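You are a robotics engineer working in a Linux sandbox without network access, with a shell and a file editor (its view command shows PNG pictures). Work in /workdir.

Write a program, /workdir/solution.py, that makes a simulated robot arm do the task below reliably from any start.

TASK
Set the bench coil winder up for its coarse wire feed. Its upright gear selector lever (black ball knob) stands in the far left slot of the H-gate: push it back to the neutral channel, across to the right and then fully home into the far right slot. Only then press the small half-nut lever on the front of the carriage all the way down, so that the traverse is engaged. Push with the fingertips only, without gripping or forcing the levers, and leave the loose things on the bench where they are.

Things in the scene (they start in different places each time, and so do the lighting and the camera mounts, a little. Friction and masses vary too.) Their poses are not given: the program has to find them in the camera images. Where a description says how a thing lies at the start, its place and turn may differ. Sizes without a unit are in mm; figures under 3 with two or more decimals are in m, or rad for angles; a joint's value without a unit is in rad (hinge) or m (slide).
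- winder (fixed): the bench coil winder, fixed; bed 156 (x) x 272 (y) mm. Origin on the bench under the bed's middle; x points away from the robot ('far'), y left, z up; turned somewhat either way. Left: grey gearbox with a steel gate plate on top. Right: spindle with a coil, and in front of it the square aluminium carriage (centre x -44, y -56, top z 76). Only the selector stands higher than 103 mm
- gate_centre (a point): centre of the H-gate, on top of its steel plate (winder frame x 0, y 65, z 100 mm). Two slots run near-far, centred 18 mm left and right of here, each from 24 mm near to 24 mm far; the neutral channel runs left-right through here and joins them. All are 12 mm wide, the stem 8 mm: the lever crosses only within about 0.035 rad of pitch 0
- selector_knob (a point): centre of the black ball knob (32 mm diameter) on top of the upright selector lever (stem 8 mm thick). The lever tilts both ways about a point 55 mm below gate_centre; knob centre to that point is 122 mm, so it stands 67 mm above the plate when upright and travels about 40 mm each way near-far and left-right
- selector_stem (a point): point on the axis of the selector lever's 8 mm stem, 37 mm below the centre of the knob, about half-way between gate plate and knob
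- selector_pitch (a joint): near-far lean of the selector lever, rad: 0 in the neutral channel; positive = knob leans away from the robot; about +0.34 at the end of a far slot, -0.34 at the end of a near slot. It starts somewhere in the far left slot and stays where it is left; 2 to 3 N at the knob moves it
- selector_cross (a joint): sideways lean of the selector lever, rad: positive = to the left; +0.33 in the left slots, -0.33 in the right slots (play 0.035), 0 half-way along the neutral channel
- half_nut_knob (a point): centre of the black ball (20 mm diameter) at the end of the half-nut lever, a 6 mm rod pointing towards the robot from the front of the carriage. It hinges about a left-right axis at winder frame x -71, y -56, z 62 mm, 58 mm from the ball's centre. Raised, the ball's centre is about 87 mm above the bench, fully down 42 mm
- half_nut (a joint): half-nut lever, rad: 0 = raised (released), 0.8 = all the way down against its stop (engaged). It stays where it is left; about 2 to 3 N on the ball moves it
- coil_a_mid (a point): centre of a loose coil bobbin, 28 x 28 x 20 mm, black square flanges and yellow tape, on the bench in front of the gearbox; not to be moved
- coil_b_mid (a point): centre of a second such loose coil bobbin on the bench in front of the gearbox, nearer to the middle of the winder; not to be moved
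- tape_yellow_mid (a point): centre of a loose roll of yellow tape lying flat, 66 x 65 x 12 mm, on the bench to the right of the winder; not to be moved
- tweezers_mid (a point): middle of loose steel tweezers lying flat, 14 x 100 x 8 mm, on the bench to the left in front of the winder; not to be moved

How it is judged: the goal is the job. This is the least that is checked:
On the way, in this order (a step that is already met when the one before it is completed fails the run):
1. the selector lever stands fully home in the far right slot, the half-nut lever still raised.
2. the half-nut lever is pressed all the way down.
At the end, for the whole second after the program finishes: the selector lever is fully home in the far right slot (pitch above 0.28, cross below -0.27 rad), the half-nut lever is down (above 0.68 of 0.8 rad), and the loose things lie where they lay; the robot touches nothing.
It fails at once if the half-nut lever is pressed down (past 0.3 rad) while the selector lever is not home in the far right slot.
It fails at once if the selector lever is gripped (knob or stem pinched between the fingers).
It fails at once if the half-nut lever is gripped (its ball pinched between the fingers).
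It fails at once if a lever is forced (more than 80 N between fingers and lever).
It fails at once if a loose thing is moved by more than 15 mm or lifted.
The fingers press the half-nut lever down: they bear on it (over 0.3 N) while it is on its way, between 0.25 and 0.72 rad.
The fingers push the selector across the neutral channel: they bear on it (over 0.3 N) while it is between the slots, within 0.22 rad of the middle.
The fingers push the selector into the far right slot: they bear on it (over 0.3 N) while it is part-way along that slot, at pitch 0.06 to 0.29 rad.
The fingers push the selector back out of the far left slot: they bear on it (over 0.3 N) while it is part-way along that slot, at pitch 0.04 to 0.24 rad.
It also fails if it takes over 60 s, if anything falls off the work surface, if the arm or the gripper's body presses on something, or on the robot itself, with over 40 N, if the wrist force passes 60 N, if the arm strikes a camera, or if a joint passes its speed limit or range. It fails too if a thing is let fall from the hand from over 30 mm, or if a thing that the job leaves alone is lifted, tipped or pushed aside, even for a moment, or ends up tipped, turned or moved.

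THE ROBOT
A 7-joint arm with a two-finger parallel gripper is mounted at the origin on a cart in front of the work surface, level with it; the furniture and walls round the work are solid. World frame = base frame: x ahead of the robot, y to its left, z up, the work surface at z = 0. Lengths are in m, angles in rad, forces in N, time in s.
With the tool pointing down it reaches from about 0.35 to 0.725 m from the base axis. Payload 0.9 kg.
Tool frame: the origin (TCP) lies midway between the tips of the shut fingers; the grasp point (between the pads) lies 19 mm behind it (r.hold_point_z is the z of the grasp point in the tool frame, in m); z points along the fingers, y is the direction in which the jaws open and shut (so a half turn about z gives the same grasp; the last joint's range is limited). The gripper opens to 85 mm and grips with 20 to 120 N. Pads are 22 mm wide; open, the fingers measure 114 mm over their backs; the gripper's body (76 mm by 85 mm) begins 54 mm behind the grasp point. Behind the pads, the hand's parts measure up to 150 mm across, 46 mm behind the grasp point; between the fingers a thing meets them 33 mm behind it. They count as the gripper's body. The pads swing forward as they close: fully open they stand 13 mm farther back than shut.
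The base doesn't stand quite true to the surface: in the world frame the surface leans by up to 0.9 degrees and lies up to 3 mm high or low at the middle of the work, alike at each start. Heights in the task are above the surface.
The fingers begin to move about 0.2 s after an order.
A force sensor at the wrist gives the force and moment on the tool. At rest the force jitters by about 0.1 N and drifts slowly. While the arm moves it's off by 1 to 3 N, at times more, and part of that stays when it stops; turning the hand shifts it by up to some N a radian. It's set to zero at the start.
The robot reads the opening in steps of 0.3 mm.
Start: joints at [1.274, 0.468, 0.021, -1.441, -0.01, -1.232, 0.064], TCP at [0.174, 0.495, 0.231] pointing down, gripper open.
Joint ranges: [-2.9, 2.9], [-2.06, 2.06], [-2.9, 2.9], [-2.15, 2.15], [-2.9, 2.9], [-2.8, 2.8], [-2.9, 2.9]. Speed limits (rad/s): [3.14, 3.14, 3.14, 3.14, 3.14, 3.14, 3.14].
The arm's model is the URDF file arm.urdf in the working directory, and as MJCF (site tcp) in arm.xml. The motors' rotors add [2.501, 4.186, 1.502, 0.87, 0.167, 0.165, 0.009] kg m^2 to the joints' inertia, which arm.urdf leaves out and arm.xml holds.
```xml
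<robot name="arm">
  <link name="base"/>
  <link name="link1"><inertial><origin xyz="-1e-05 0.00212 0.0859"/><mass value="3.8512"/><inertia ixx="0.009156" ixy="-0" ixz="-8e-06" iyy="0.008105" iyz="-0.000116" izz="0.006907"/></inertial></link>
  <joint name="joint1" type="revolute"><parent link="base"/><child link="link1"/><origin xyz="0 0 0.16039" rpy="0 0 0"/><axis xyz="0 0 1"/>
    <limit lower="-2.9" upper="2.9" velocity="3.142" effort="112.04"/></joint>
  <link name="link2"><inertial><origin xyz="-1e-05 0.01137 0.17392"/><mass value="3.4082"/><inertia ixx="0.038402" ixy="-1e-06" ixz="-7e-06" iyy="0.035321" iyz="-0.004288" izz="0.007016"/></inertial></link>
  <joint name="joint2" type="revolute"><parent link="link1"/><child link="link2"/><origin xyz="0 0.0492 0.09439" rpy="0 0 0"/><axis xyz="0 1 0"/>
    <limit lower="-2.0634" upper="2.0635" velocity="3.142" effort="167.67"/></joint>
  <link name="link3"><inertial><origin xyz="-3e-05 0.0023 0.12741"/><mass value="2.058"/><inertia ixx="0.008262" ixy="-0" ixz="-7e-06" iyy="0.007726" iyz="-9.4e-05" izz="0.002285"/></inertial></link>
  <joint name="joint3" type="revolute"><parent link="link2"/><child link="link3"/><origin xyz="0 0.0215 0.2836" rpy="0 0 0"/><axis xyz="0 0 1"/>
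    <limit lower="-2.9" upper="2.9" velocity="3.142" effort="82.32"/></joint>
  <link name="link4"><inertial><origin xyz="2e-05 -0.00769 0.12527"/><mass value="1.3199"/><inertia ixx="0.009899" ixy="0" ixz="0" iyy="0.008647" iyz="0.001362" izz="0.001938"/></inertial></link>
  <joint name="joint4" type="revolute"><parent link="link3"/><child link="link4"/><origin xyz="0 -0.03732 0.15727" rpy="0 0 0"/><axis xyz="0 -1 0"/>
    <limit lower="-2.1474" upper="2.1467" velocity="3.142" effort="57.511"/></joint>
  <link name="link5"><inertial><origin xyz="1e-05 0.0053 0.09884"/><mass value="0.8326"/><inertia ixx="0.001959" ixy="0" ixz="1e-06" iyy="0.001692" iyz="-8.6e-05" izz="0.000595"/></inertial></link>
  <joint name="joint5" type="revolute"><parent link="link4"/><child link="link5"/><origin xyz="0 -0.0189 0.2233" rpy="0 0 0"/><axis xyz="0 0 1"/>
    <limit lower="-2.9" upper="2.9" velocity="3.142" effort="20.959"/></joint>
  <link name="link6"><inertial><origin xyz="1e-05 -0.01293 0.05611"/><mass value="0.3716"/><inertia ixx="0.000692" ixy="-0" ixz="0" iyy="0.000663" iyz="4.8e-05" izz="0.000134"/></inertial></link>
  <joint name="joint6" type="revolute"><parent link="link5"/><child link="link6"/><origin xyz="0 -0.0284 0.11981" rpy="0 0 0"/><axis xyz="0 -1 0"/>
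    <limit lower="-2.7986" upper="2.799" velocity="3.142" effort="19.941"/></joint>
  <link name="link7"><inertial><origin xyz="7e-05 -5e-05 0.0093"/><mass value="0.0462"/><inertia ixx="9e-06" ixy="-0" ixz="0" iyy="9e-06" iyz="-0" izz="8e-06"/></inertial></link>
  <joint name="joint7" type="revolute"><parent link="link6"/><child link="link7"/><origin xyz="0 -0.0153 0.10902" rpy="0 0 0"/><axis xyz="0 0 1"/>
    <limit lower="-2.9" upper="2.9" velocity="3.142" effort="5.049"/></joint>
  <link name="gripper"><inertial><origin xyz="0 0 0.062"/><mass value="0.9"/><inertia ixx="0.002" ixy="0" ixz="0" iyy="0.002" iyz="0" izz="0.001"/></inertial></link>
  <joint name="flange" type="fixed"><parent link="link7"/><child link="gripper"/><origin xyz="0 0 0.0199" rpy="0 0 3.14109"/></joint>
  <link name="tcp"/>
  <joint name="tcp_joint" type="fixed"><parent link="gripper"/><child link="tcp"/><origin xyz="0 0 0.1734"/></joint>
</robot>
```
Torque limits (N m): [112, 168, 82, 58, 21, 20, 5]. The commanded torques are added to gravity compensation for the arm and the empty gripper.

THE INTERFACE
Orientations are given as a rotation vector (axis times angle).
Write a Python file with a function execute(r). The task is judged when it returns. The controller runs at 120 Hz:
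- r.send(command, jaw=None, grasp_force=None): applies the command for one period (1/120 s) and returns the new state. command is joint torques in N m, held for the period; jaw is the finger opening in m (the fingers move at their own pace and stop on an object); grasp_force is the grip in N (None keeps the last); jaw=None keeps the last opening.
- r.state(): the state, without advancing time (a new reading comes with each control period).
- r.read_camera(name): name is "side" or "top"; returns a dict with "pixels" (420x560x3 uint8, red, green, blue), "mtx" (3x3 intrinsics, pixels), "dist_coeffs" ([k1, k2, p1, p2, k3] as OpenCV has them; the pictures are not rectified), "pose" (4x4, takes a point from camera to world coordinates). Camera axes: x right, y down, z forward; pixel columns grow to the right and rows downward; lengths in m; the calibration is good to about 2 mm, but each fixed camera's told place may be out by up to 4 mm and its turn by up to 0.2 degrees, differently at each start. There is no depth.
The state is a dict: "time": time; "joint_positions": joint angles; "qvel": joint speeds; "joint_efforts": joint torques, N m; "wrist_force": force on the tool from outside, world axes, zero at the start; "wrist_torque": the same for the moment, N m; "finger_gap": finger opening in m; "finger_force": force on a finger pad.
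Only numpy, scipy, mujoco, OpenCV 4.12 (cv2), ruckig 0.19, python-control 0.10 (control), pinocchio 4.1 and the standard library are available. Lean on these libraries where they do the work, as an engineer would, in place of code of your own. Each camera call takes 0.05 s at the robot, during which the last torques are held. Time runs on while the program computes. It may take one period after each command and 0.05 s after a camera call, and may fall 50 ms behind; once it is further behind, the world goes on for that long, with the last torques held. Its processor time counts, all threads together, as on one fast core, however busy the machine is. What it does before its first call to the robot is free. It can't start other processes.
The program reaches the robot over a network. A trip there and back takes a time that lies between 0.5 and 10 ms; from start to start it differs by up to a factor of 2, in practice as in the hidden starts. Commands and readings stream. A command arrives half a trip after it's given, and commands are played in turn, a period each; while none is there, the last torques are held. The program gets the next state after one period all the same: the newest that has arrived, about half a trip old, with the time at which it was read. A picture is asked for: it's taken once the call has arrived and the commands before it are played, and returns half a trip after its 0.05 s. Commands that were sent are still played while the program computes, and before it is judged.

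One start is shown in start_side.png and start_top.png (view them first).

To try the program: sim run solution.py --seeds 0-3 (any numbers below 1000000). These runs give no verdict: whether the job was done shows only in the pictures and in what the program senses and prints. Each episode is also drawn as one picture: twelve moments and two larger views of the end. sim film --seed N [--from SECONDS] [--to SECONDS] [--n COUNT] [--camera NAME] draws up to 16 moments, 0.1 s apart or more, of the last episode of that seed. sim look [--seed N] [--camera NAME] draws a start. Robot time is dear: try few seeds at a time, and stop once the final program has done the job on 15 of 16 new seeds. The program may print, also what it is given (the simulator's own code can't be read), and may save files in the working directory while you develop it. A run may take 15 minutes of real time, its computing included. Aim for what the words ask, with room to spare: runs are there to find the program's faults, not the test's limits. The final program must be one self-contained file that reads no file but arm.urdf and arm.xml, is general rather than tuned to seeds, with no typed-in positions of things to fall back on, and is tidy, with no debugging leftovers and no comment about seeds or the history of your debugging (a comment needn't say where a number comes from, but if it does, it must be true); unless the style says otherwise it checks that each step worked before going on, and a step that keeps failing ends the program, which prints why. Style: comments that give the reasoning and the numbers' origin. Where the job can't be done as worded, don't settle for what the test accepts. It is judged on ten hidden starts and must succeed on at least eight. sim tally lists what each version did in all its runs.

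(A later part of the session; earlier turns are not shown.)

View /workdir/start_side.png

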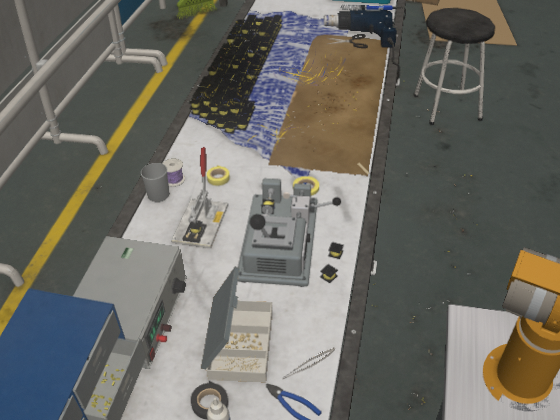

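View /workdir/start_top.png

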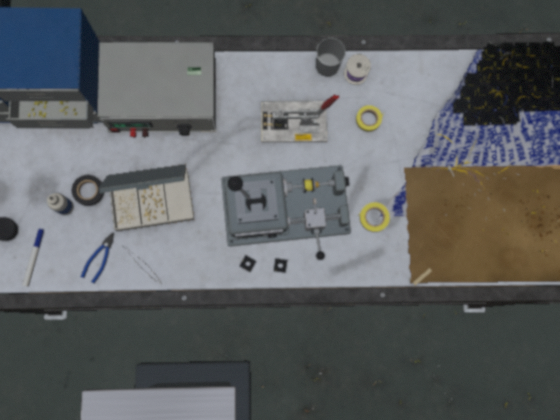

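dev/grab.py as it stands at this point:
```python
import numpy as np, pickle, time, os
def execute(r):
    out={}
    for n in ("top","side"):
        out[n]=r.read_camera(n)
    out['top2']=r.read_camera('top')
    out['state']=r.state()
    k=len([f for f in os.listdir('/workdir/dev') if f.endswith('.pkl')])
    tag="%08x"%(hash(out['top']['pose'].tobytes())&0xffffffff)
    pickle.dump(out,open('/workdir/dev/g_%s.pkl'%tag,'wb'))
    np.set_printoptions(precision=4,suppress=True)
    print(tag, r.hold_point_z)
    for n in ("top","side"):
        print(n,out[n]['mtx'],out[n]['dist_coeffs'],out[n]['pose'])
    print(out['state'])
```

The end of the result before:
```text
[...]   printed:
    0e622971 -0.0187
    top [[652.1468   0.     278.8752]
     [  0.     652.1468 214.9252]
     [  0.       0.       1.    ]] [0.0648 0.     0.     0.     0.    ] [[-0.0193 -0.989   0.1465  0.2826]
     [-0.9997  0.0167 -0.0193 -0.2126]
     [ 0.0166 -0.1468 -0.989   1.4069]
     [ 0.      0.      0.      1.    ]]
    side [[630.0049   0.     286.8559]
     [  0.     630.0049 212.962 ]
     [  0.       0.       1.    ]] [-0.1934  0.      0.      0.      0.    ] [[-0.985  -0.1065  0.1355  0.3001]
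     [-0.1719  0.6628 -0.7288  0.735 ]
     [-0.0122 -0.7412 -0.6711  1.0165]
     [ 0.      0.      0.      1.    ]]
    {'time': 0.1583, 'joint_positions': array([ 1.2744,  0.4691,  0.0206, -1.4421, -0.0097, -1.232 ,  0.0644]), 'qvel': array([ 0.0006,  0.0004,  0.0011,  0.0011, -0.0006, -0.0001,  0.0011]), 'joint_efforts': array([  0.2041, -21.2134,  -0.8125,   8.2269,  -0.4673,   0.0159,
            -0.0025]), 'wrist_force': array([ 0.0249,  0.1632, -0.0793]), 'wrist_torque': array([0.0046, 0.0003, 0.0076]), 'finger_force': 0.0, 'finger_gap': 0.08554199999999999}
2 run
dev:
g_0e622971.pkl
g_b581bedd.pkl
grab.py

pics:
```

```bash
cd /workdir; rm dev/g_*; cat > dev/grab.py <<'E'
import numpy as np, pickle, time, os
def execute(r):
    out={}
    for n in ("top","side"):
        out[n]=r.read_camera(n)
    tag="%08x"%(hash(out['top']['pose'].tobytes())&0xffffffff)
    pickle.dump(out,open('/workdir/dev/g_%s.pkl'%tag,'wb'))
    print(tag)
E
sim run dev/grab.py --seeds 0-11 | grep -v peaks | tr -d '\n' | sed 's/seed/\nseed/g' | tee dev/tags.txt; echo
cat > dev/ren.py <<'E'
import re,os
for l in open('/workdir/dev/tags.txt'):
    m=re.match(r'seed (\d+):.*printed:\s+([0-9a-f]{8})',l)
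    if m: os.rename('/workdir/dev/g_%s.pkl'%m[2],'/workdir/dev/s%s.pkl'%m[1])
E
python3 dev/ren.py; cat > dev/mont.py <<'E'
import pickle,cv2,numpy as np
for cam,(x0,y0,w,h) in dict(top=(190,130,220,170),side=(195,150,190,170)).items():
    t=[]
    for s in range(12):
        im=pickle.load(open(f'/workdir/dev/s{s}.pkl','rb'))[cam]['pixels'][y0:y0+h,x0:x0+w,::-1]
        t.append(cv2.resize(im,None,fx=2,fy=2,interpolation=cv2.INTER_CUBIC))
    cv2.imwrite(f'/workdir/dev/m_{cam}.png',np.vstack([np.hstack(t[i:i+4]) for i in (0,4,8)]))
E
python3 dev/mont.py
```

View /workdir/dev/m_top.png

View /workdir/dev/m_side.png

```text

seed 0: ran (1.4 s)  printed:    8a52fa83
seed 1: ran (1.4 s)  printed:    b6f44655
seed 2: ran (1.4 s)  printed:    6f7ac1d5
seed 3: ran (1.41 s)  printed:    6b909ed8
seed 4: ran (1.41 s)  printed:    2fb6926e
seed 5: ran (1.41 s)  printed:    ff1e813a
seed 6: ran (1.41 s)  printed:    73e8083e
seed 7: ran (1.41 s)  printed:    97f2a358
seed 8: ran (1.4 s)  printed:    83c9da27
seed 9: ran (1.4 s)  printed:    2954af97
seed 10: ran (1.41 s)  printed:    77fe1421
seed 11: ran (1.4 s)  printed:    15f4ba5912 run
```

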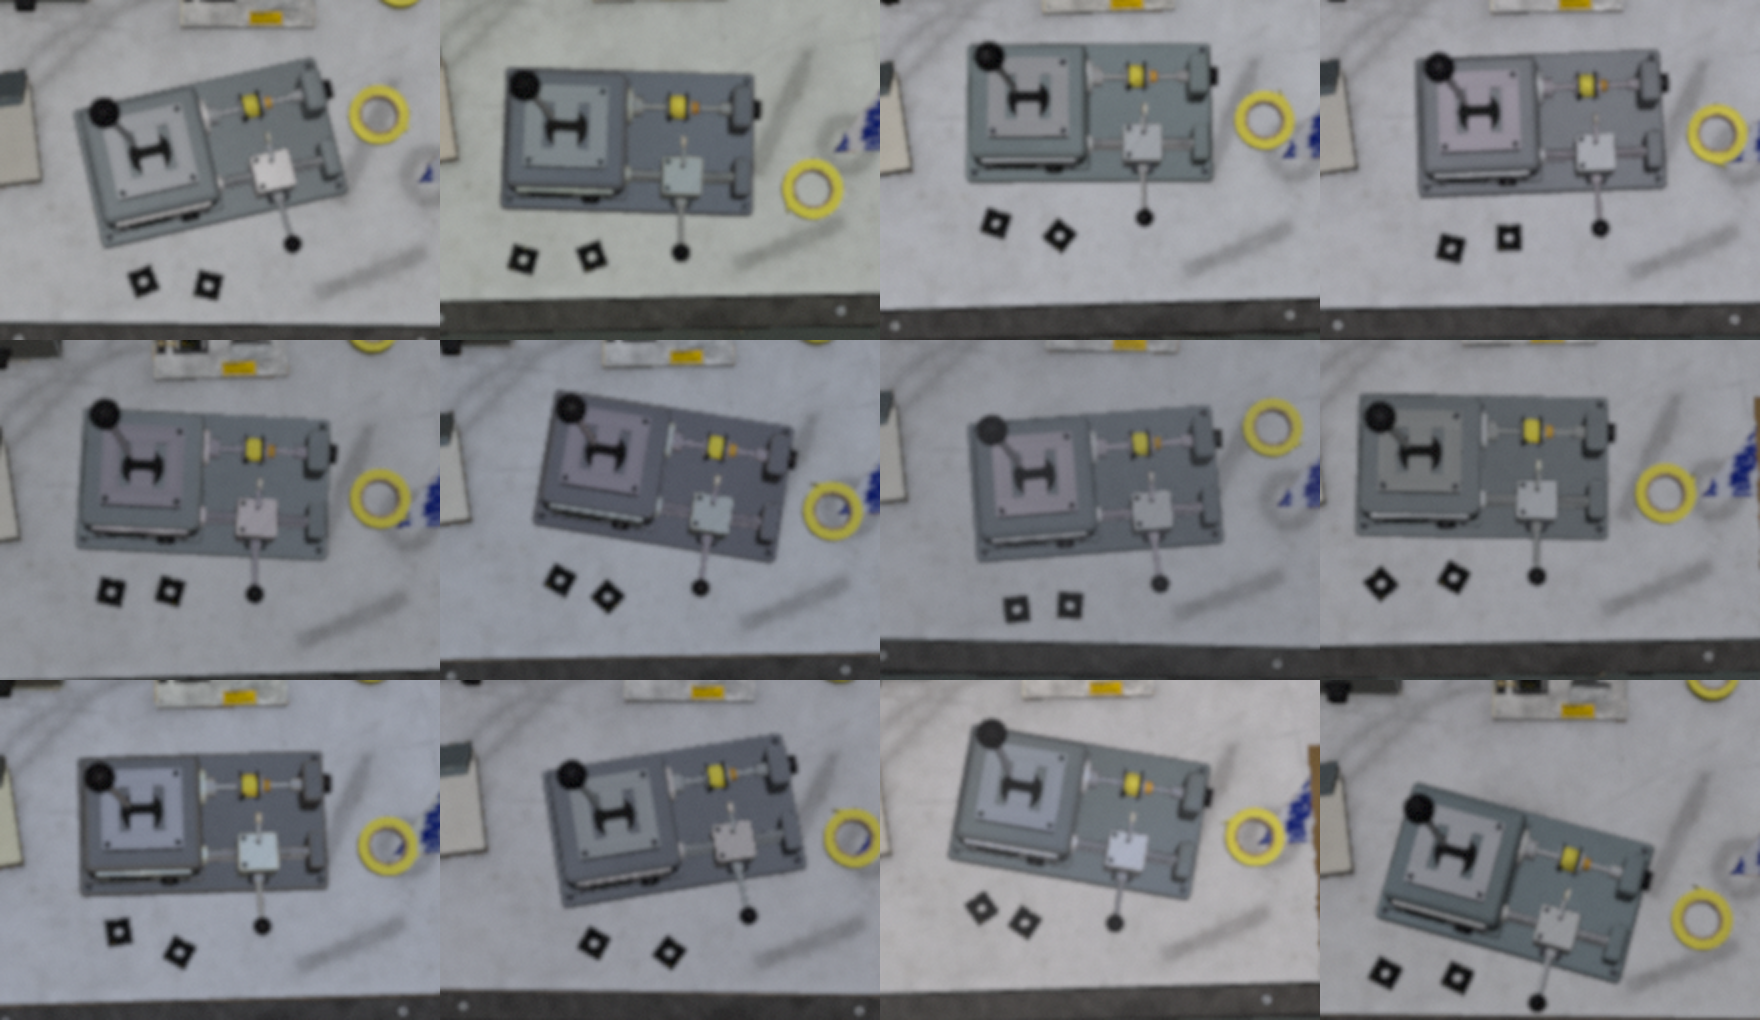

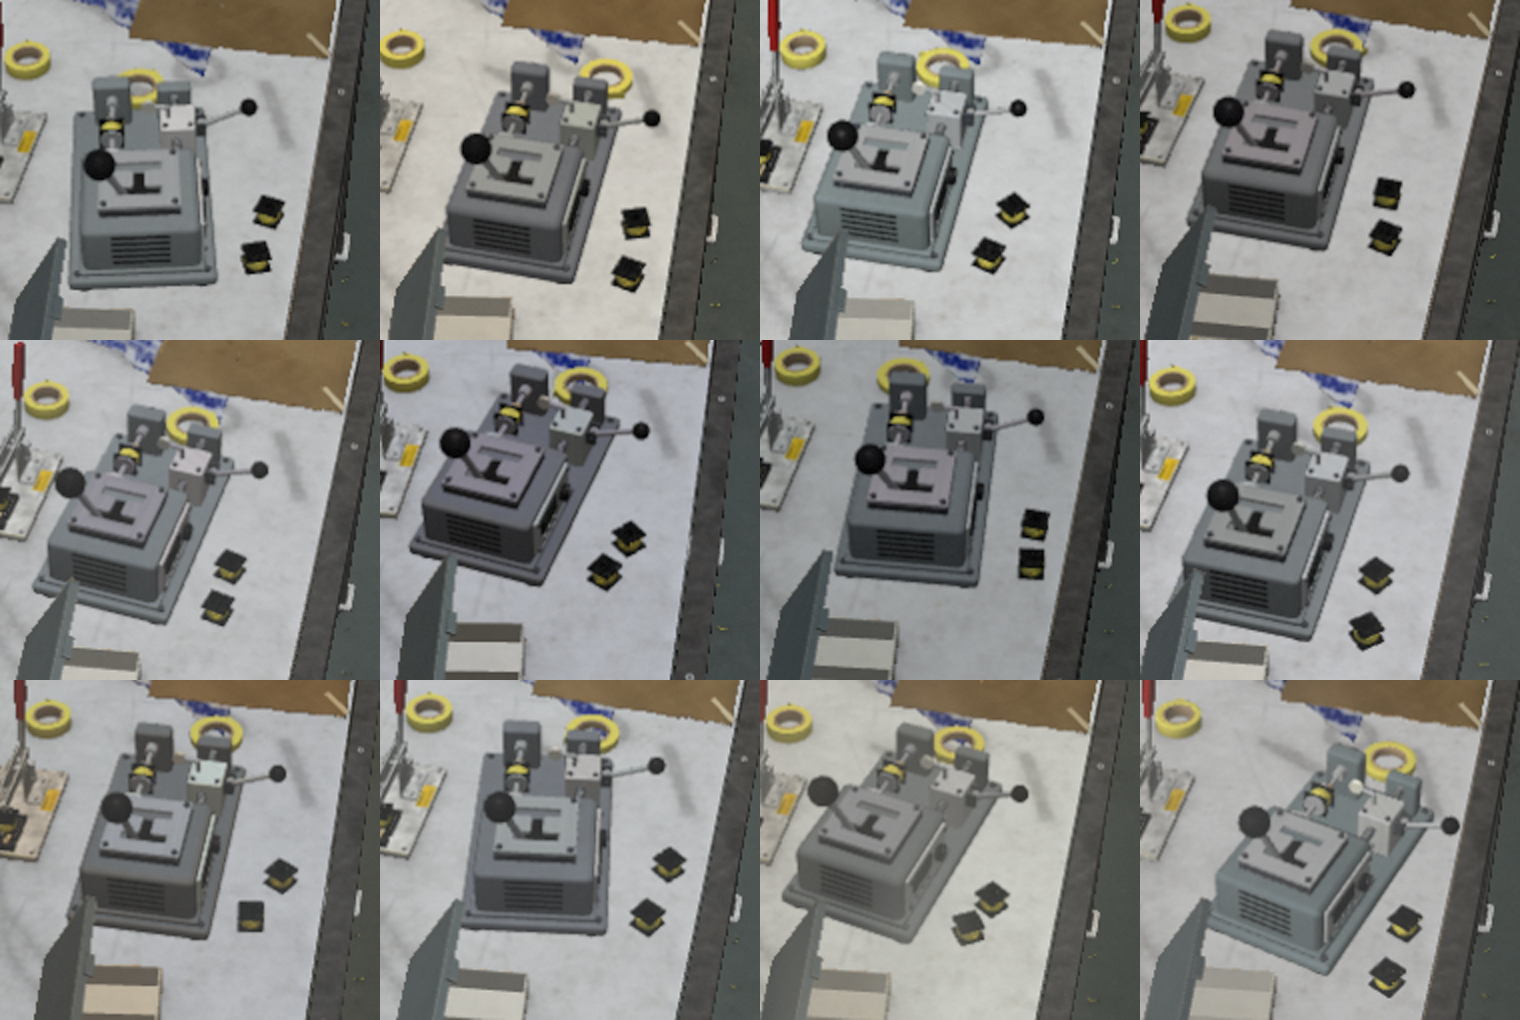

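```bash
cd /workdir; cat > dev/arm.py <<'E'
import numpy as np, mujoco, cv2
from scipy.spatial.transform import Rotation
DT=1/120
def hand_down(yaw):
    c,s=np.cos(yaw),np.sin(yaw)
    return np.array([[-s,c,0],[c,s,0],[0,0,-1.]])
class Arm:
    def __init__(self,r):
        self.m=mujoco.MjModel.from_xml_path('arm.xml'); self.m.opt.gravity[:]=0
        self.d=mujoco.MjData(self.m); self.r=r
        self.s=r.state(); self.q=np.array(self.s['joint_positions']); self.qd=np.zeros(7); self.I=np.zeros(7)
        self.post=self.q.copy(); self.log=[]; self.jaw=0.0
    def fk(self,q):
        self.d.qpos[:]=q; mujoco.mj_kinematics(self.m,self.d); mujoco.mj_comPos(self.m,self.d)
        return self.d.site_xpos[0].copy(), self.d.site_xmat[0].reshape(3,3).copy()
    def ik(self,p,R,q,n=2):
        J=np.zeros((6,7)); q=q.copy(); free=[0,1,3,4,5,6]
        for _ in range(n):
            p0,R0=self.fk(q); mujoco.mj_jacSite(self.m,self.d,J[:3],J[3:],0)
            e=np.r_[p-p0,cv2.Rodrigues(R@R0.T)[0].ravel()]
            dq=np.linalg.solve(J[:,free],e); q[free]+=dq/max(1,abs(dq).max()/.3)
        return q
    def step(self,q):
        qd=(q-self.q)/DT; qdd=(qd-self.qd)/DT
        e=self.q-self.s['joint_positions']; ed=self.qd-self.s['qvel']
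        self.I+=e*DT
        d=self.d; d.qpos[:]=self.s['joint_positions']; d.qvel[:]=qd; mujoco.mj_forward(self.m,d)
        M=np.zeros((7,7)); mujoco.mj_fullM(self.m,M,d.qM) if hasattr(d,'qM') else mujoco.mj_fullM(self.m,d,M)
        w=22
        tau=M@(qdd+w*w*e+1.6*w*ed+w**3*.15*self.I)+d.qfrc_bias
        self.log.append(np.r_[self.s['time'],self.q,self.s['joint_positions'],self.s['qvel'],tau,self.s['wrist_force'],self.fk(self.q)[0],self.fk(self.s['joint_positions'])[0],self.qd])
        self.q,self.qd=q,qd
        self.s=self.r.send(tau,jaw=self.jaw,grasp_force=20)
    def movej(self,q,T):
        q0=self.q.copy(); n=int(T/DT)
        for i in range(1,n+1):
            u=i/n; self.step(q0+(q-q0)*u**3*(10-15*u+6*u*u))
    def movel(self,p,T):
        p0,R=self.fk(self.q); n=int(T/DT)
        for i in range(1,n+1):
            u=i/n; self.step(self.ik(p0+(p-p0)*u**3*(10-15*u+6*u*u),R,self.q))
    def hold(self,T):
        for _ in range(int(T/DT)): self.step(self.q)
E
python3 - <<'E'
import sys; sys.path.insert(0,'dev')
from arm import *
print(mujoco.__version__, mujoco.mj_fullM.__doc__)
class R:
    def state(s): return dict(joint_positions=[1.274, 0.468, 0.021, -1.441, -0.01, -1.232, 0.064])
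a=Arm(R()); print(a.fk(a.q))
for p in [(0.33,0.42,0.62),(0.33,0.42,0.55),(.52,-.12,.16),(.62,-.12,.16),(.38,-.26,.04)]:
  for y in (0,np.pi/2,np.pi,-np.pi/2):
    q=a.ik(np.array(p),hand_down(y),a.q,50);print(p,round(y,2),q.round(2),a.fk(q)[0].round(3))
E
sim look --seed 0; ls pics
```

```text
3.10.0 mj_fullM(m: mujoco._structs.MjModel, d: mujoco._structs.MjData, dst: typing.Annotated[numpy.typing.NDArray[numpy.float64], "[m, n]", "flags.writeable", "flags.c_contiguous"]) -> None

Convert sparse inertia matrix into full (i.e. dense) matrix.

(array([0.17452926, 0.49532603, 0.23158242]), array([[ 3.31821771e-01,  9.43342085e-01,  1.51858036e-04],
       [ 9.43341843e-01, -3.31821795e-01,  6.81564457e-04],
       [ 6.93338243e-04, -8.29038855e-05, -9.99999756e-01]]))
(0.33, 0.42, 0.62) 0 [ 0.96  0.79  0.02  0.26 -0.02 -2.61 -0.6 ] [0.301 0.382 0.559]
(0.33, 0.42, 0.62) 1.57 [ 0.96  0.77  0.02  0.21 -0.02 -2.59 -2.17] [0.302 0.383 0.561]
(0.33, 0.42, 0.62) 3.14 [ 0.96  0.7   0.02  0.06 -0.01 -2.5   2.54] [0.303 0.384 0.565]
(0.33, 0.42, 0.62) -1.57 [ 0.96  0.79  0.02  0.26 -0.02 -2.61  0.97] [0.301 0.382 0.559]
(0.33, 0.42, 0.55) 0 [ 0.96  0.84  0.02  0.25 -0.02 -2.56 -0.61] [0.321 0.408 0.532]
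(0.33, 0.42, 0.55) 1.57 [ 0.96  0.7   0.02 -0.07 -0.02 -2.38 -2.18] [0.323 0.411 0.537]
(0.33, 0.42, 0.55) 3.14 [ 0.96  0.61  0.02 -0.27 -0.01 -2.27  2.54] [0.32  0.407 0.533]
(0.33, 0.42, 0.55) -1.57 [ 0.96  0.83  0.02  0.23 -0.02 -2.55  0.96] [0.321 0.408 0.533]
(0.52, -0.12, 0.16) 0 [-0.19  0.55  0.02 -1.53 -0.01 -1.06 -1.73] [ 0.52 -0.12  0.16]
(0.52, -0.12, 0.16) 1.57 [-0.19  0.55  0.02 -1.53 -0.01 -1.06 -3.3 ] [ 0.52 -0.12  0.16]
(0.52, -0.12, 0.16) 3.14 [-0.19  0.55  0.02 -1.53 -0.01 -1.06  1.41] [ 0.52 -0.12  0.16]
(0.52, -0.12, 0.16) -1.57 [-0.19  0.55  0.02 -1.53 -0.01 -1.06 -0.16] [ 0.52 -0.12  0.16]
(0.62, -0.12, 0.16) 0 [-0.16  0.76  0.02 -1.14 -0.02 -1.24 -1.71] [ 0.62 -0.12  0.16]
(0.62, -0.12, 0.16) 1.57 [-0.16  0.76  0.02 -1.14 -0.02 -1.24 -3.28] [ 0.62 -0.12  0.16]
(0.62, -0.12, 0.16) 3.14 [-0.16  0.76  0.02 -1.14 -0.02 -1.24  1.44] [ 0.62 -0.12  0.16]
(0.62, -0.12, 0.16) -1.57 [-0.16  0.76  0.02 -1.14 -0.02 -1.24 -0.13] [ 0.62 -0.12  0.16]
(0.38, -0.26, 0.04) 0 [-0.55  0.61  0.02 -1.89 -0.02 -0.65 -2.09] [ 0.38 -0.26  0.04]
(0.38, -0.26, 0.04) 1.57 [-0.55  0.61  0.02 -1.89 -0.02 -0.65 -3.66] [ 0.38 -0.26  0.04]
(0.38, -0.26, 0.04) 3.14 [-0.55  0.61  0.02 -1.89 -0.02 -0.65  1.05] [ 0.38 -0.26  0.04]
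(0.38, -0.26, 0.04) -1.57 [-0.55  0.61  0.02 -1.89 -0.02 -0.65 -0.52] [ 0.38 -0.26  0.04]
picture: /workdir/pics/look_1.png
look_1.png
```

View /workdir/pics/look_1.png

```bash
cd /workdir; sed -i "s/mujoco.mj_fullM(self.m,M,d.qM) if hasattr(d,'qM') else //" dev/arm.py
(cat dev/arm.py; cat <<'E'
import pickle
def execute(r):
    a=Arm(r); a.hold(.3)
    cam=r.read_camera('side'); T=cam['pose']
    z=-T[:3,0]; y=T[:3,1]; R=np.c_[np.cross(y,z),y,z]
    p=T[:3,3]+T[:3,2]*.36+z*.04
    best=None
    rng=np.random.default_rng(0)
    for k in range(12):
        q0=np.array([1.3,.3,0.02,-1,0,0,0])+rng.normal(size=7)*[0,0,0,0,1,1,1]
        q=a.ik(p,R,q0,30)
        if np.linalg.norm(a.fk(q)[0]-p)<1e-4 and abs(q).max()<2.6 and q[3]<0 and (best is None or abs(q-a.q).sum()<abs(best-a.q).sum()): best=q
    print(best); q0=a.q.copy()
    a.hold(.3);a.movej(best,3); a.hold(.5); ims=[(r.read_camera('side'),a.fk(a.s['joint_positions']))]
    q=best.copy(); q[6]-=np.sign(q[6])*np.pi/2; a.movej(q,1.2); a.hold(.4); ims.append((r.read_camera('side'),a.fk(a.s['joint_positions'])))
    a.movej(q0,3)
    a.movej(a.ik(np.array([.5,-.1,.27]),hand_down(np.pi),a.q,50),2.2); a.hold(.5)
    p=a.fk(a.q)[0]
    a.movel(p+[.06,0,0],2); a.hold(.5); a.movel(p+[.06,-.08,0],2); a.hold(.5);a.movel(p+[.06,-.08,-.04],2); a.hold(.5)
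    pickle.dump((ims,np.array(a.log)),open('/workdir/dev/t1.pkl','wb'))
E
) > dev/t1.py; sim run dev/t1.py --seeds 0; python3 - <<'E'
import pickle,cv2,numpy as np
ims,L=pickle.load(open('/workdir/dev/t1.pkl','rb'))
o=[]
for c,(p,R) in ims:
    T=np.linalg.inv(c['pose']); im=cv2.resize(c['pixels'][:,:,::-1],None,fx=4,fy=4,interpolation=cv2.INTER_CUBIC)
    ax=R[:,1] if abs(R[:,1]@c['pose'][:3,1])>.5 else R[:,0]
    P=np.array([p-R[:,2]*i*.01+ax*j*.01 for i in range(8) for j in range(-3,4)])
    uv=cv2.projectPoints(P,cv2.Rodrigues(T[:3,:3])[0],T[:3,3],np.array(c['mtx']),np.array(c['dist_coeffs']))[0][:,0]
    for u in uv: cv2.circle(im,tuple(((u+.5)*4).astype(int)),2,(0,0,255),-1)
    o.append(im[500:1200,750:1650])
cv2.imwrite('/workdir/dev/f.png',np.hstack(o))
np.set_printoptions(precision=2,suppress=True,linewidth=200)
for l in L[::20]: print(round(l[0],2),(l[1:8]-l[8:15])*1e3,(l[32:35]-l[35:38])*1e3,l[29:32],l[22:29])
E
```

View /workdir/dev/f.png

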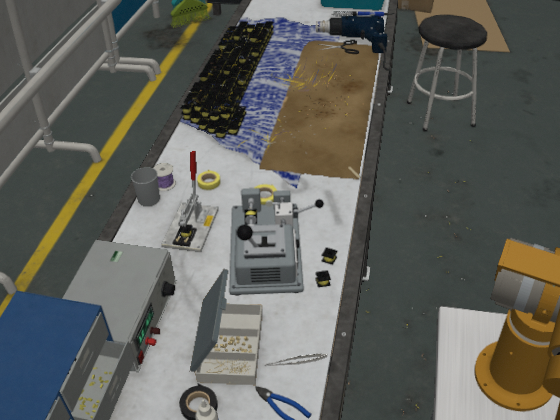

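```text
seed 0: ran (20.36 s)
  peaks (forces smoothed over 0.04 s; joint_speed as a share of its limit): {'wrist_N': 0.88, 'joint_speed': 0.78}
  printed:
    [ 1.3303504   0.1853391   0.02       -1.32728031 -1.56718924 -1.15893216
     -2.47636343]
seed 0 drawn, picture: /workdir/pics/film_15_0.png
1 run
0.0 [0. 0. 0. 0. 0. 0. 0.] [0. 0. 0.] [0. 0. 0.] [ 0.15  0.09  0.08 -0.01  0.   -0.01 -0.  ]
0.17 [-0.03 -0.    0.04  0.01  0.02 -0.07  0.05] [-0.01 -0.01 -0.  ] [0.13 0.04 0.04] [-0.19 -0.1   0.05 -0.01  0.   -0.01  0.  ]
0.38 [-0.03  0.01  0.07 -0.02  0.03 -0.04  0.02] [-0.03 -0.01 -0.01] [ 0.02 -0.09 -0.08] [-0.14 -0.13  0.07  0.01 -0.   -0.01  0.  ]
0.55 [-0.01  0.04  0.05  0.01  0.02 -0.03  0.07] [-0.02  0.01 -0.02] [-0.07 -0.21 -0.08] [ 0.04  0.13  0.09 -0.01  0.   -0.01  0.  ]
0.72 [-0.01 -0.03  0.04  0.04 -0.18 -0.06 -0.23] [ 0.04 -0.01  0.03] [-0.    0.07  0.05] [-0.08 -0.48  0.09  0.08 -0.11 -0.01 -0.01]
0.88 [  0.24  -1.21   0.06   0.52  -5.96   0.26 -10.56] [ 1.61 -0.01  1.05] [-0.49 -0.03 -0.12] [ 0.4  -8.05 -0.34  1.32 -1.17  0.08 -0.11]
1.05 [  1.01  -1.69   0.04   2.08  -6.23   1.33 -35.26] [1.57 1.06 1.87] [-0.39  0.12 -0.01] [ 2.78 -8.37  0.17  2.74 -1.16  0.34 -0.27]
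1.22 [  1.77  -0.82   0.01   1.39  -3.99   3.59 -31.58] [0.65 1.73 1.16] [ 0.39  0.48 -1.04] [ 4.05 -8.55  0.28  2.51 -1.24  0.74 -0.32]
1.38 [  0.91  -0.41  -0.04   0.44  -2.34   4.01 -23.76] [0.51 1.42 0.61] [-0.28  1.5  -0.02] [ 3.91 -8.41  0.2   2.44 -1.3   0.79 -0.36]
1.55 [  0.42  -0.27  -0.04   0.17  -1.47   1.93 -18.77] [0.31 0.66 0.41] [-1.48  0.89 -0.06] [ 3.85 -8.86  0.22  2.52 -1.37  0.77 -0.4 ]
1.72 [  0.17  -0.1   -0.11  -0.    -0.94   0.88 -15.7 ] [0.23 0.24 0.22] [-0.95  1.65 -0.78] [ 3.96 -8.59  0.17  2.48 -1.39  0.77 -0.43]
1.88 [  0.09  -0.05  -0.14  -0.06  -0.49   0.44 -13.01] [0.13 0.08 0.12] [-1.14 -0.96 -1.51] [ 4.06 -8.49  0.16  2.45 -1.37  0.77 -0.46]
2.05 [ 0.   -0.02 -0.27 -0.05 -0.06  0.25 -9.78] [ 0.11 -0.04  0.04] [ 0.04 -0.83 -1.1 ] [ 3.95 -8.28 -0.01  2.37 -1.35  0.76 -0.47]
2.22 [ 0.03  0.07 -0.25 -0.06  0.27  0.33 -6.02] [ 0.04  0.01 -0.1 ] [-3.38 -3.   -1.1 ] [ 4.19 -7.57  0.05  2.24 -1.28  0.77 -0.46]
2.38 [-0.02  0.06 -0.33 -0.03  0.65  0.29 -1.77] [ 0.06 -0.04 -0.18] [-2.3  -3.65 -2.92] [ 3.89 -7.39 -0.18  2.24 -1.21  0.77 -0.45]
2.55 [ 0.01  0.03 -0.37 -0.    0.84  0.35  2.63] [ 0.06 -0.03 -0.21] [-1.28 -3.11 -1.94] [ 3.96 -7.   -0.34  2.13 -1.11  0.76 -0.42]
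2.72 [-0.02  0.15 -0.41  0.08  1.04  0.34  6.81] [ 0.12 -0.01 -0.3 ] [ 0.25 -1.56 -3.32] [ 3.81 -6.47 -0.56  2.11 -1.02  0.76 -0.38]
2.88 [-0.02  0.14 -0.45  0.11  1.17  0.42 10.46] [ 0.16 -0.01 -0.32] [-0.08 -5.31 -1.13] [ 3.66 -6.28 -0.81  2.09 -0.93  0.77 -0.34]
3.05 [ 0.01  0.17 -0.51  0.1   1.16  0.39 13.14] [ 0.2  -0.01 -0.33] [-0.37 -5.17  0.03] [ 3.79 -5.94 -1.07  2.07 -0.85  0.76 -0.29]
3.22 [ 0.06  0.11 -0.54  0.12  1.17  0.27 14.69] [ 0.2  -0.07 -0.29] [-0.23 -5.27 -0.42] [ 3.77 -5.87 -1.27  2.06 -0.8   0.76 -0.25]
3.38 [ 0.06  0.09 -0.5   0.01  1.01  0.26 14.61] [ 0.19 -0.06 -0.29] [-0.11 -4.53 -1.47] [ 3.77 -6.15 -1.54  2.09 -0.8   0.76 -0.21]
3.55 [ 0.05  0.12 -0.51  0.07  0.81  0.21 12.73] [ 0.2  -0.07 -0.23] [ 0.28 -4.55 -1.09] [ 3.65 -6.11 -1.68  2.15 -0.83  0.75 -0.19]
3.72 [ 0.05 -0.   -0.5   0.1   0.66  0.18 11.94] [ 0.17 -0.14 -0.1 ] [ 0.02 -4.03 -1.24] [ 3.92 -7.04 -2.04  2.25 -0.88  0.75 -0.16]
3.88 [ 0.05  0.02 -0.54  0.11  0.65  0.17 11.88] [ 0.19 -0.15 -0.1 ] [ 0.07 -4.31 -1.15] [ 3.78 -6.85 -2.33  2.31 -0.83  0.75 -0.13]
4.05 [ 0.05  0.03 -0.54  0.08  0.65  0.22 11.88] [ 0.19 -0.13 -0.12] [ 0.07 -4.32 -1.35] [ 3.73 -6.74 -2.61  2.34 -0.8   0.76 -0.1 ]
4.27 [ 0.06  0.   -0.49  0.1   0.6   0.17 14.38] [ 0.16 -0.13 -0.09] [ 0.03 -4.17 -1.17] [ 3.76 -6.94 -2.82  2.41 -0.78  0.75  0.  ]
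4.43 [ 0.03  0.05 -0.5   0.12  0.64  0.23 63.8 ] [ 0.18 -0.11 -0.12] [-0.34 -4.08 -1.23] [ 3.76 -6.42 -3.03  2.4  -0.7   0.76  0.41]
4.6 [ 0.03  0.06 -0.48  0.13  0.67  0.23 75.29] [ 0.18 -0.1  -0.12] [ 0.75 -3.4  -1.69] [ 3.78 -6.59 -3.28  2.52 -0.67  0.76  0.58]
4.77 [ 0.07  0.07 -0.03  0.08  0.59  0.19 62.16] [ 0.    0.1  -0.16] [-1.18 -4.72 -1.83] [ 3.67 -6.86 -2.97  2.52 -0.65  0.78  0.64]
4.93 [ 0.03  0.02 -0.02  0.08  0.65  0.17 34.12] [ 0.01  0.06 -0.15] [ 0.72 -1.05 -1.76] [ 3.85 -6.52 -2.96  2.46 -0.61  0.79  0.57]
5.1 [ 0.07 -0.    0.04  0.1   0.62  0.19 -1.78] [-0.03  0.1  -0.12] [-1.39 -1.17 -3.17] [ 3.85 -6.57 -2.88  2.46 -0.59  0.8   0.4 ]
5.27 [  0.06   0.03   0.03   0.07   0.64   0.21 -32.55] [-0.02  0.11 -0.16] [ 0.03 -1.72 -1.86] [ 4.02 -6.44 -2.91  2.42 -0.56  0.81  0.22]
5.43 [  0.1    0.06  -0.     0.06   0.66   0.18 -41.99] [-0.02  0.12 -0.18] [-0.45 -0.65 -2.04] [ 4.03 -6.41 -2.93  2.47 -0.53  0.81  0.16]
5.6 [  0.03   0.04   0.04   0.09   0.68   0.22 -41.99] [-0.01  0.11 -0.16] [-0.6  -1.12 -2.03] [ 4.02 -6.19 -2.83  2.49 -0.5   0.84  0.05]
5.77 [  0.02   0.04   0.04   0.08   0.64   0.18 -42.02] [ 0.    0.09 -0.16] [-0.41 -0.81 -2.09] [ 4.02 -6.17 -2.8   2.46 -0.46  0.84 -0.06]
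5.99 [ -0.04   0.26   0.04   0.01   1.93   0.03 -41.23] [ 0.12  0.15 -0.67] [-0.29 -0.56 -2.08] [ 3.74 -3.76 -2.77  2.    0.02  0.79 -0.15]
6.16 [ -0.47   2.5    0.05  -0.94   9.94  -1.46 -33.7 ] [ 1.01  0.75 -4.59] [-0.84 -0.86 -1.27] [ 2.26  8.96 -2.62 -0.34  1.31  0.73 -0.19]
6.32 [ -1.58   2.6    0.02  -3.23   5.5   -3.   -13.5 ] [ 1.43 -0.05 -4.52] [-1.47 -1.76 -0.3 ] [-0.96  8.31 -3.21 -2.49  1.22  0.34 -0.13]
6.49 [-3.39  1.17  0.61 -3.48  2.08 -5.75 22.77] [ 1.9  -2.11 -3.02] [-1.98 -0.82 -2.71] [-4.69  8.3  -2.93 -2.59  1.29 -0.27  0.08]
6.66 [-2.04  0.64  0.85 -1.63  1.39 -9.31 58.04] [ 1.21 -2.93 -1.82] [ 1.07 -0.93 -1.41] [-4.04  8.52 -2.75 -2.54  1.37 -0.89  0.28]
6.82 [-0.97  0.37  0.87 -0.63  1.33 -5.8  42.84] [ 0.38 -1.62 -1.12] [ 0.32 -1.42 -1.  ] [-3.86  8.64 -2.22 -2.5   1.39 -0.77  0.3 ]
6.99 [-0.54  0.15  0.84 -0.25  1.27 -2.72 23.04] [-0.06 -0.64 -0.71] [-0.51 -0.95 -0.13] [-3.94  8.54 -1.86 -2.49  1.4  -0.78  0.3 ]
7.16 [-0.33  0.12  0.96 -0.05  1.11 -1.24 11.07] [-0.31 -0.08 -0.51] [-0.4   1.92  1.83] [-3.92  7.97 -1.17 -2.47  1.37 -0.77  0.3 ]
7.32 [-0.29  0.07  1.02  0.04  1.01 -0.58  5.02] [-0.41  0.15 -0.37] [ 0.3   0.58 -0.52] [-3.89  7.88 -0.69 -2.36  1.34 -0.77  0.3 ]
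7.49 [-0.23 -0.02  1.04 -0.    0.68 -0.32  1.89] [-0.44  0.21 -0.23] [-1.38  0.57  1.01] [-3.91  7.38 -0.14 -2.27  1.26 -0.77  0.3 ]
7.66 [-0.28 -0.04  1.13 -0.01  0.23 -0.19 -0.19] [-0.39  0.23 -0.12] [-1.9  -0.52 -0.54] [-3.95  7.16  0.53 -2.17  1.16 -0.77  0.29]
7.82 [-0.24 -0.03  1.2  -0.1  -0.16 -0.16 -1.85] [-0.36  0.21 -0.09] [-0.17  1.22 -0.97] [-3.78  6.87  1.14 -2.19  1.08 -0.77  0.27]
7.99 [-0.24 -0.09  1.23 -0.11 -0.53 -0.15 -3.31] [-0.28  0.17 -0.02] [-2.35 -0.82 -0.39] [-4.04  6.48  1.64 -2.13  0.97 -0.76  0.26]
8.16 [-0.23 -0.08  1.25 -0.09 -0.92 -0.09 -4.47] [-0.19  0.16  0.01] [-1.42 -0.16 -0.05] [-3.86  6.38  2.23 -2.14  0.9  -0.75  0.24]
8.32 [-0.19 -0.09  1.31 -0.14 -1.14 -0.11 -5.29] [-0.18  0.12  0.  ] [-0.14 -1.37  0.47] [-3.9   6.3   2.94 -2.12  0.81 -0.75  0.22]
8.49 [-0.1  -0.09  1.03 -0.12 -1.21 -0.04 -5.64] [-0.08  0.08  0.02] [-0.18  0.19  0.29] [-3.67  6.27  2.95 -2.12  0.79 -0.74  0.21]
8.66 [-0.05 -0.04  0.37 -0.11 -0.96  0.01 -5.35] [ 0.12 -0.03  0.01] [-0.05 -0.64 -0.56] [-3.91  6.56  2.91 -2.22  0.79 -0.75  0.2 ]
8.82 [-0.    0.01  0.15 -0.02 -0.68  0.06 -4.48] [0.13 0.   0.01] [-0.02  0.04 -0.03] [-3.85  6.92  2.92 -2.21  0.85 -0.74  0.19]
8.99 [-0.19 -0.11  0.11 -0.01 -0.67 -0.11 -1.75] [ 0.22 -0.09  0.08] [-0.6  -0.25  0.59] [-6.97  6.11  2.52 -2.11  0.74 -0.8   0.22]
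9.16 [-0.57 -1.23  0.12  0.51 -0.68 -0.13  3.39] [0.48 0.06 0.83] [-0.14  0.44  0.32] [-9.58 -0.02  2.08 -1.24  0.59 -0.78  0.25]
9.32 [-0.87 -3.59  0.09  1.72 -0.6  -0.07  8.71] [0.83 0.49 2.45] [ 0.5   0.58 -0.25] [-11.11  -8.88   1.72   0.46   0.46  -0.82   0.29]
9.49 [-0.85 -2.19  0.12  3.75 -0.51 -0.89 12.67] [1.1  0.91 2.37] [-1.52  0.66  1.16] [-11.36  -7.57   1.74   2.43   0.41  -0.87   0.34]
9.66 [-0.78 -0.93  0.11  2.98 -0.41 -0.83 13.92] [0.97 0.49 1.47] [ 3.14 -1.57  1.27] [-10.53  -7.79   1.83   2.03   0.44  -0.91   0.38]
9.82 [-0.5  -0.5   0.13  1.39 -0.22 -0.38 12.37] [0.51 0.11 0.72] [ 3.53 -0.46 -0.38] [-8.98 -8.4   2.09  1.91  0.5  -0.93  0.39]
9.99 [-0.22 -0.19  0.17  0.62 -0.05 -0.13  8.61] [0.22 0.07 0.3 ] [ 0.75  1.24 -1.81] [-6.9  -7.91  2.5   1.91  0.57 -0.91  0.39]
10.16 [ 0.08 -0.06  0.2   0.28  0.16 -0.05  3.38] [0.05 0.2  0.11] [ 1.2  -1.1  -2.38] [-4.57 -7.69  2.94  1.93  0.66 -0.89  0.38]
10.32 [ 0.33 -0.03  0.16  0.12  0.3   0.01 -2.33] [0.02 0.34 0.03] [ 2.99 -5.22 -0.38] [-2.48 -7.57  3.41  2.    0.75 -0.85  0.34]
10.49 [ 0.62  0.03  0.21  0.1   0.47  0.04 -7.74] [ 0.07  0.55 -0.01] [ 1.62 -6.78  0.18] [-0.63 -7.08  3.77  2.16  0.82 -0.79  0.3 ]
10.66 [  0.76   0.07   0.19   0.01   0.52   0.09 -11.94] [ 0.11  0.62 -0.06] [ 1.29 -6.84  0.91] [ 0.3  -6.91  4.02  2.16  0.88 -0.75  0.25]
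10.82 [  0.78   0.05  -0.04   0.02   0.52   0.06 -14.16] [ 0.11  0.52 -0.04] [-0.36 -6.52 -0.26] [-0.05 -6.83  3.49  2.16  0.88 -0.74  0.21]
10.99 [  0.56   0.04  -0.42   0.06   0.56   0.05 -13.39] [ 0.04  0.25 -0.01] [-0.29 -4.78 -0.28] [-2.49 -7.13  3.06  2.23  0.83 -0.74  0.19]
11.16 [  0.5    0.07  -0.38   0.09   0.57   0.07 -13.  ] [ 0.07  0.24 -0.02] [-0.28 -4.67 -0.05] [-3.25 -6.57  2.83  2.25  0.83 -0.74  0.16]
11.32 [  0.49   0.05  -0.42   0.04   0.49   0.14 -13.  ] [ 0.05  0.19 -0.02] [-0.19 -4.59 -0.15] [-3.01 -6.85  2.62  2.26  0.85 -0.73  0.12]
11.49 [  0.47   0.06  -0.42   0.03   0.53   0.12 -13.  ] [ 0.05  0.2  -0.03] [-0.19 -4.7   0.06] [-2.45 -6.78  2.53  2.29  0.89 -0.72  0.09]
11.66 [  0.5    0.22  -0.44   0.26   0.5    0.02 -12.98] [ 0.1   0.18 -0.03] [-0.19 -4.8  -0.01] [-2.08 -5.01  2.4   2.5   0.91 -0.73  0.06]
11.82 [  0.82   2.57  -0.41   0.76   0.47  -1.07 -12.65] [ 0.04  0.36 -1.06] [-0.31 -4.96  0.2 ] [-0.86  7.74  2.65  2.53  0.98 -0.79  0.03]
11.99 [  1.78   3.6   -0.42   1.12  -1.24  -0.81 -11.78] [ 0.32  0.31 -1.41] [-0.07 -4.67  0.01] [ 2.11  8.37  2.75  2.68  0.87 -0.76 -0.  ]
12.16 [  2.75   1.88  -0.39   0.65  -1.71  -0.57 -10.24] [ 0.28  0.71 -0.67] [-0.15 -4.57 -0.46] [ 4.22  8.22  2.95  2.69  0.81 -0.77 -0.02]
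12.32 [ 1.54  0.92 -0.43  0.43 -2.02 -0.31 -8.07] [ 0.11  0.   -0.24] [-0.31 -4.33  0.05] [ 3.95  8.24  2.57  2.66  0.67 -0.78 -0.03]
12.49 [ 0.76  0.51 -0.43  0.31 -2.34 -0.23 -5.8 ] [ 0.   -0.49 -0.05] [-0.49 -3.89  0.06] [ 3.82  7.78  2.21  2.65  0.51 -0.78 -0.04]
12.66 [ 0.42  0.19 -0.46  0.14 -2.72 -0.08 -3.39] [-0.07 -0.79  0.08] [ 0.07 -4.89  0.44] [ 3.68  7.31  1.98  2.51  0.32 -0.78 -0.04]
12.82 [ 0.29  0.07 -0.44  0.05 -3.09  0.01 -1.34] [-0.1  -0.96  0.13] [-0.12 -4.67 -0.11] [ 3.81  7.05  1.68  2.38  0.13 -0.78 -0.04]
12.99 [ 0.16 -0.01 -0.45 -0.14 -3.34  0.15  0.37] [-0.15 -1.11  0.12] [-0.02 -5.31  0.24] [ 3.91  6.7   1.47  2.12 -0.06 -0.77 -0.03]
13.16 [ 0.19 -0.08 -0.44 -0.19 -3.52  0.18  1.54] [-0.16 -1.14  0.15] [ 0.09 -4.88  0.25] [ 3.91  6.48  1.1   2.03 -0.27 -0.76 -0.03]
13.32 [ 0.13 -0.11 -0.45 -0.24 -3.64  0.2   2.13] [-0.18 -1.21  0.16] [-0.04 -5.07 -0.14] [ 3.87  6.26  0.84  2.05 -0.48 -0.76 -0.02]
13.49 [ 0.17 -0.05 -0.4  -0.25 -3.72  0.21  2.34] [-0.17 -1.19  0.12] [-0.47 -4.63  0.03] [ 3.83  6.9   0.67  2.11 -0.7  -0.75 -0.01]
13.66 [ 0.16 -0.05 -0.42 -0.21 -3.69  0.2   2.33] [-0.16 -1.2   0.14] [-0.08 -4.86  0.09] [ 3.79  6.58  0.38  2.25 -0.89 -0.74 -0.01]
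13.82 [ 0.13 -0.05 -0.48 -0.21 -2.67  0.18  2.33] [-0.15 -0.94  0.09] [-0.47 -4.78  0.12] [ 3.87  6.65  0.19  2.09 -0.87 -0.74 -0.  ]
13.99 [ 0.14 -0.07 -0.44 -0.18 -0.91  0.19  2.37] [-0.08 -0.39  0.04] [-0.35 -4.82  0.36] [ 4.04  6.58  0.    2.08 -0.88 -0.73  0.01]
14.16 [ 0.02 -0.04 -0.47 -0.12 -0.27  0.2   2.18] [-0.05 -0.29  0.02] [-0.2  -4.66  0.1 ] [ 2.95  7.14 -0.43  2.13 -0.89 -0.72  0.01]
14.32 [-2.48  0.12 -0.42  0.34  1.32 -0.24 -0.36] [-0.23 -1.2   0.01] [-0.17 -4.47 -0.03] [-5.02  7.25 -1.67  2.41 -0.9  -0.8  -0.01]
14.49 [-3.03 -0.01 -0.43  0.17  1.95 -0.12 -7.68] [-0.3  -1.32  0.  ] [-0.13 -4.31  0.14] [-4.71  7.48 -1.67  2.35 -0.83 -0.75 -0.06]
14.66 [ -1.5    0.02  -0.47   0.09   1.9    0.08 -20.39] [-0.12 -0.5  -0.04] [-0.7  -4.71 -0.05] [-4.72  7.41 -1.91  2.42 -0.75 -0.76 -0.17]
14.82 [ -0.75   0.04  -0.42   0.13   1.84   0.03 -28.38] [-0.03 -0.07 -0.04] [-0.8  -4.37  0.22] [-4.67  7.73 -2.02  2.41 -0.66 -0.77 -0.23]
14.99 [ -0.3    0.02  -0.37   0.11   1.68  -0.02 -17.33] [ 0.01  0.15 -0.03] [-0.45 -4.75 -0.04] [-4.22  7.42 -2.2   2.38 -0.59 -0.78 -0.23]
15.16 [-0.15  0.01 -0.49  0.1   1.6   0.03 -7.84] [ 0.02  0.16 -0.02] [-0.77 -4.16 -0.14] [-4.05  7.37 -2.36  2.35 -0.5  -0.76 -0.22]
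15.32 [ 0.01  0.03 -0.46  0.07  1.47  0.   -2.57] [ 0.02  0.22 -0.03] [-0.61 -4.58 -0.54] [-3.69  7.2  -2.58  2.33 -0.44 -0.77 -0.21]
15.49 [ 0.07  0.02 -0.46 -0.    1.34  0.07 -0.02] [ 0.03  0.22 -0.05] [-0.4  -4.88  0.27] [-3.41  7.06 -2.66  2.25 -0.36 -0.76 -0.21]
15.66 [ 0.1  -0.04 -0.44 -0.02  1.27  0.13  1.16] [ 0.05  0.23 -0.02] [ 0.64 -5.14 -0.36] [-3.41  6.53 -2.88  2.18 -0.32 -0.75 -0.2 ]
15.82 [ 0.08 -0.08 -0.43 -0.05  1.26  0.13  1.59] [ 0.03  0.22 -0.  ] [ 0.04 -4.64 -0.14] [-3.49  6.65 -3.05  2.21 -0.25 -0.75 -0.2 ]
15.99 [ 0.06 -0.02 -0.41 -0.04  1.24  0.1   1.61] [ 0.02  0.21 -0.04] [-0.26 -4.66  0.08] [-3.7   7.09 -3.19  2.2  -0.2  -0.76 -0.19]
16.16 [ 0.05 -0.05 -0.4  -0.09  1.28  0.11  1.5 ] [ 0.02  0.22 -0.03] [-0.04 -4.37 -0.08] [-3.64  7.01 -3.11  2.19 -0.13 -0.75 -0.19]
16.32 [ 0.04 -0.03  0.05 -0.03  1.19  0.14  1.52] [ 0.13  0.38 -0.05] [-0.24 -4.65  0.11] [-3.65  6.93 -3.    2.21 -0.08 -0.74 -0.19]
16.49 [ 0.08 -0.05  0.03 -0.07  1.22  0.08  1.54] [ 0.1   0.42 -0.05] [-0.09 -4.72  0.05] [-3.51  7.06 -2.9   2.16  0.01 -0.73 -0.18]
16.66 [ 0.08 -0.02  0.12 -0.2   1.19  0.24  1.53] [ 0.12  0.44 -0.11] [-0.07 -4.62  0.07] [-3.39  7.07 -2.76  1.87  0.09 -0.68 -0.18]
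16.82 [ 0.08 -0.05  0.09 -1.89  1.26  2.16  1.54] [ 0.11  0.46 -0.67] [ 0.01 -4.55  0.24] [-3.28  7.23 -2.63  0.06  0.19 -0.37 -0.17]
16.99 [ 0.02 -0.52  0.1  -5.98  1.23  7.77  1.61] [ 0.35  0.38 -1.78] [ 0.03 -4.92  0.35] [-3.17  7.12 -2.48 -2.96  0.29  0.47 -0.17]
17.16 [-0.01 -0.34  0.1  -4.23  1.14 11.03  1.65] [ 1.88 -0.07 -1.3 ] [-0.37 -4.28  0.61] [-3.09  7.17 -2.37 -2.46  0.34  0.86 -0.17]
17.32 [-0.06 -0.19  0.1  -2.01  1.09  5.85  1.74] [ 1.1   0.07 -0.62] [-0.49 -4.57 -0.12] [-3.29  6.96 -2.39 -2.38  0.39  0.8  -0.16]
17.49 [-0.19 -0.14  0.08 -0.9   1.03  2.73  1.83] [ 0.53  0.11 -0.27] [ 0.01 -4.7  -0.41] [-3.48  6.9  -2.34 -2.32  0.44  0.79 -0.16]
17.66 [-0.21 -0.04  0.1  -0.4   0.87  1.3   1.9 ] [ 0.28  0.12 -0.15] [-0.45 -4.12  0.07] [-3.84  7.28 -2.37 -2.27  0.46  0.78 -0.15]
17.82 [-0.23 -0.05  0.12 -0.2   0.84  0.59  2.01] [ 0.14  0.14 -0.08] [ 0.3  -4.83  0.13] [-4.1   7.12 -2.3  -2.24  0.49  0.77 -0.14]
17.99 [-0.25 -0.    0.16 -0.07  0.73  0.24  2.12] [ 0.08  0.13 -0.06] [-0.29 -4.47  0.05] [-3.83  7.03 -2.22 -2.21  0.54  0.75 -0.14]
18.16 [-0.02  0.01  0.11  0.06  0.71  0.02  2.14] [ 0.09  0.24 -0.02] [-0.16 -4.83 -0.1 ] [-3.88  6.96 -2.23 -2.14  0.57  0.74 -0.13]
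18.32 [-0.03 -0.02  0.12  0.15  0.65 -0.07  2.18] [0.1  0.22 0.03] [ 0.07 -4.79  0.2 ] [-3.8   6.9  -2.16 -2.1   0.61  0.73 -0.13]
18.49 [-0.01  0.02  0.11  0.02  0.65 -0.15  2.19] [ 0.03  0.24 -0.04] [-0.05 -4.81  0.18] [-3.77  7.08 -2.1  -2.21  0.65  0.74 -0.12]
18.66 [-0.04  0.01  0.1   0.02  0.58 -0.12  2.23] [ 0.02  0.2  -0.03] [ 0.11 -4.83 -0.23] [-3.86  7.17 -1.99 -2.23  0.67  0.73 -0.12]
18.82 [-0.04  0.02  0.1   0.    0.63 -0.11  2.21] [ 0.02  0.22 -0.05] [ 0.05 -5.02  0.08] [-3.97  7.1  -2.12 -2.28  0.71  0.74 -0.11]
18.99 [-0.05 -0.03  0.14  0.04  0.66 -0.09  2.22] [ 0.05  0.23 -0.  ] [-0.14 -4.96  0.09] [-3.93  6.95 -2.   -2.25  0.75  0.73 -0.1 ]
```

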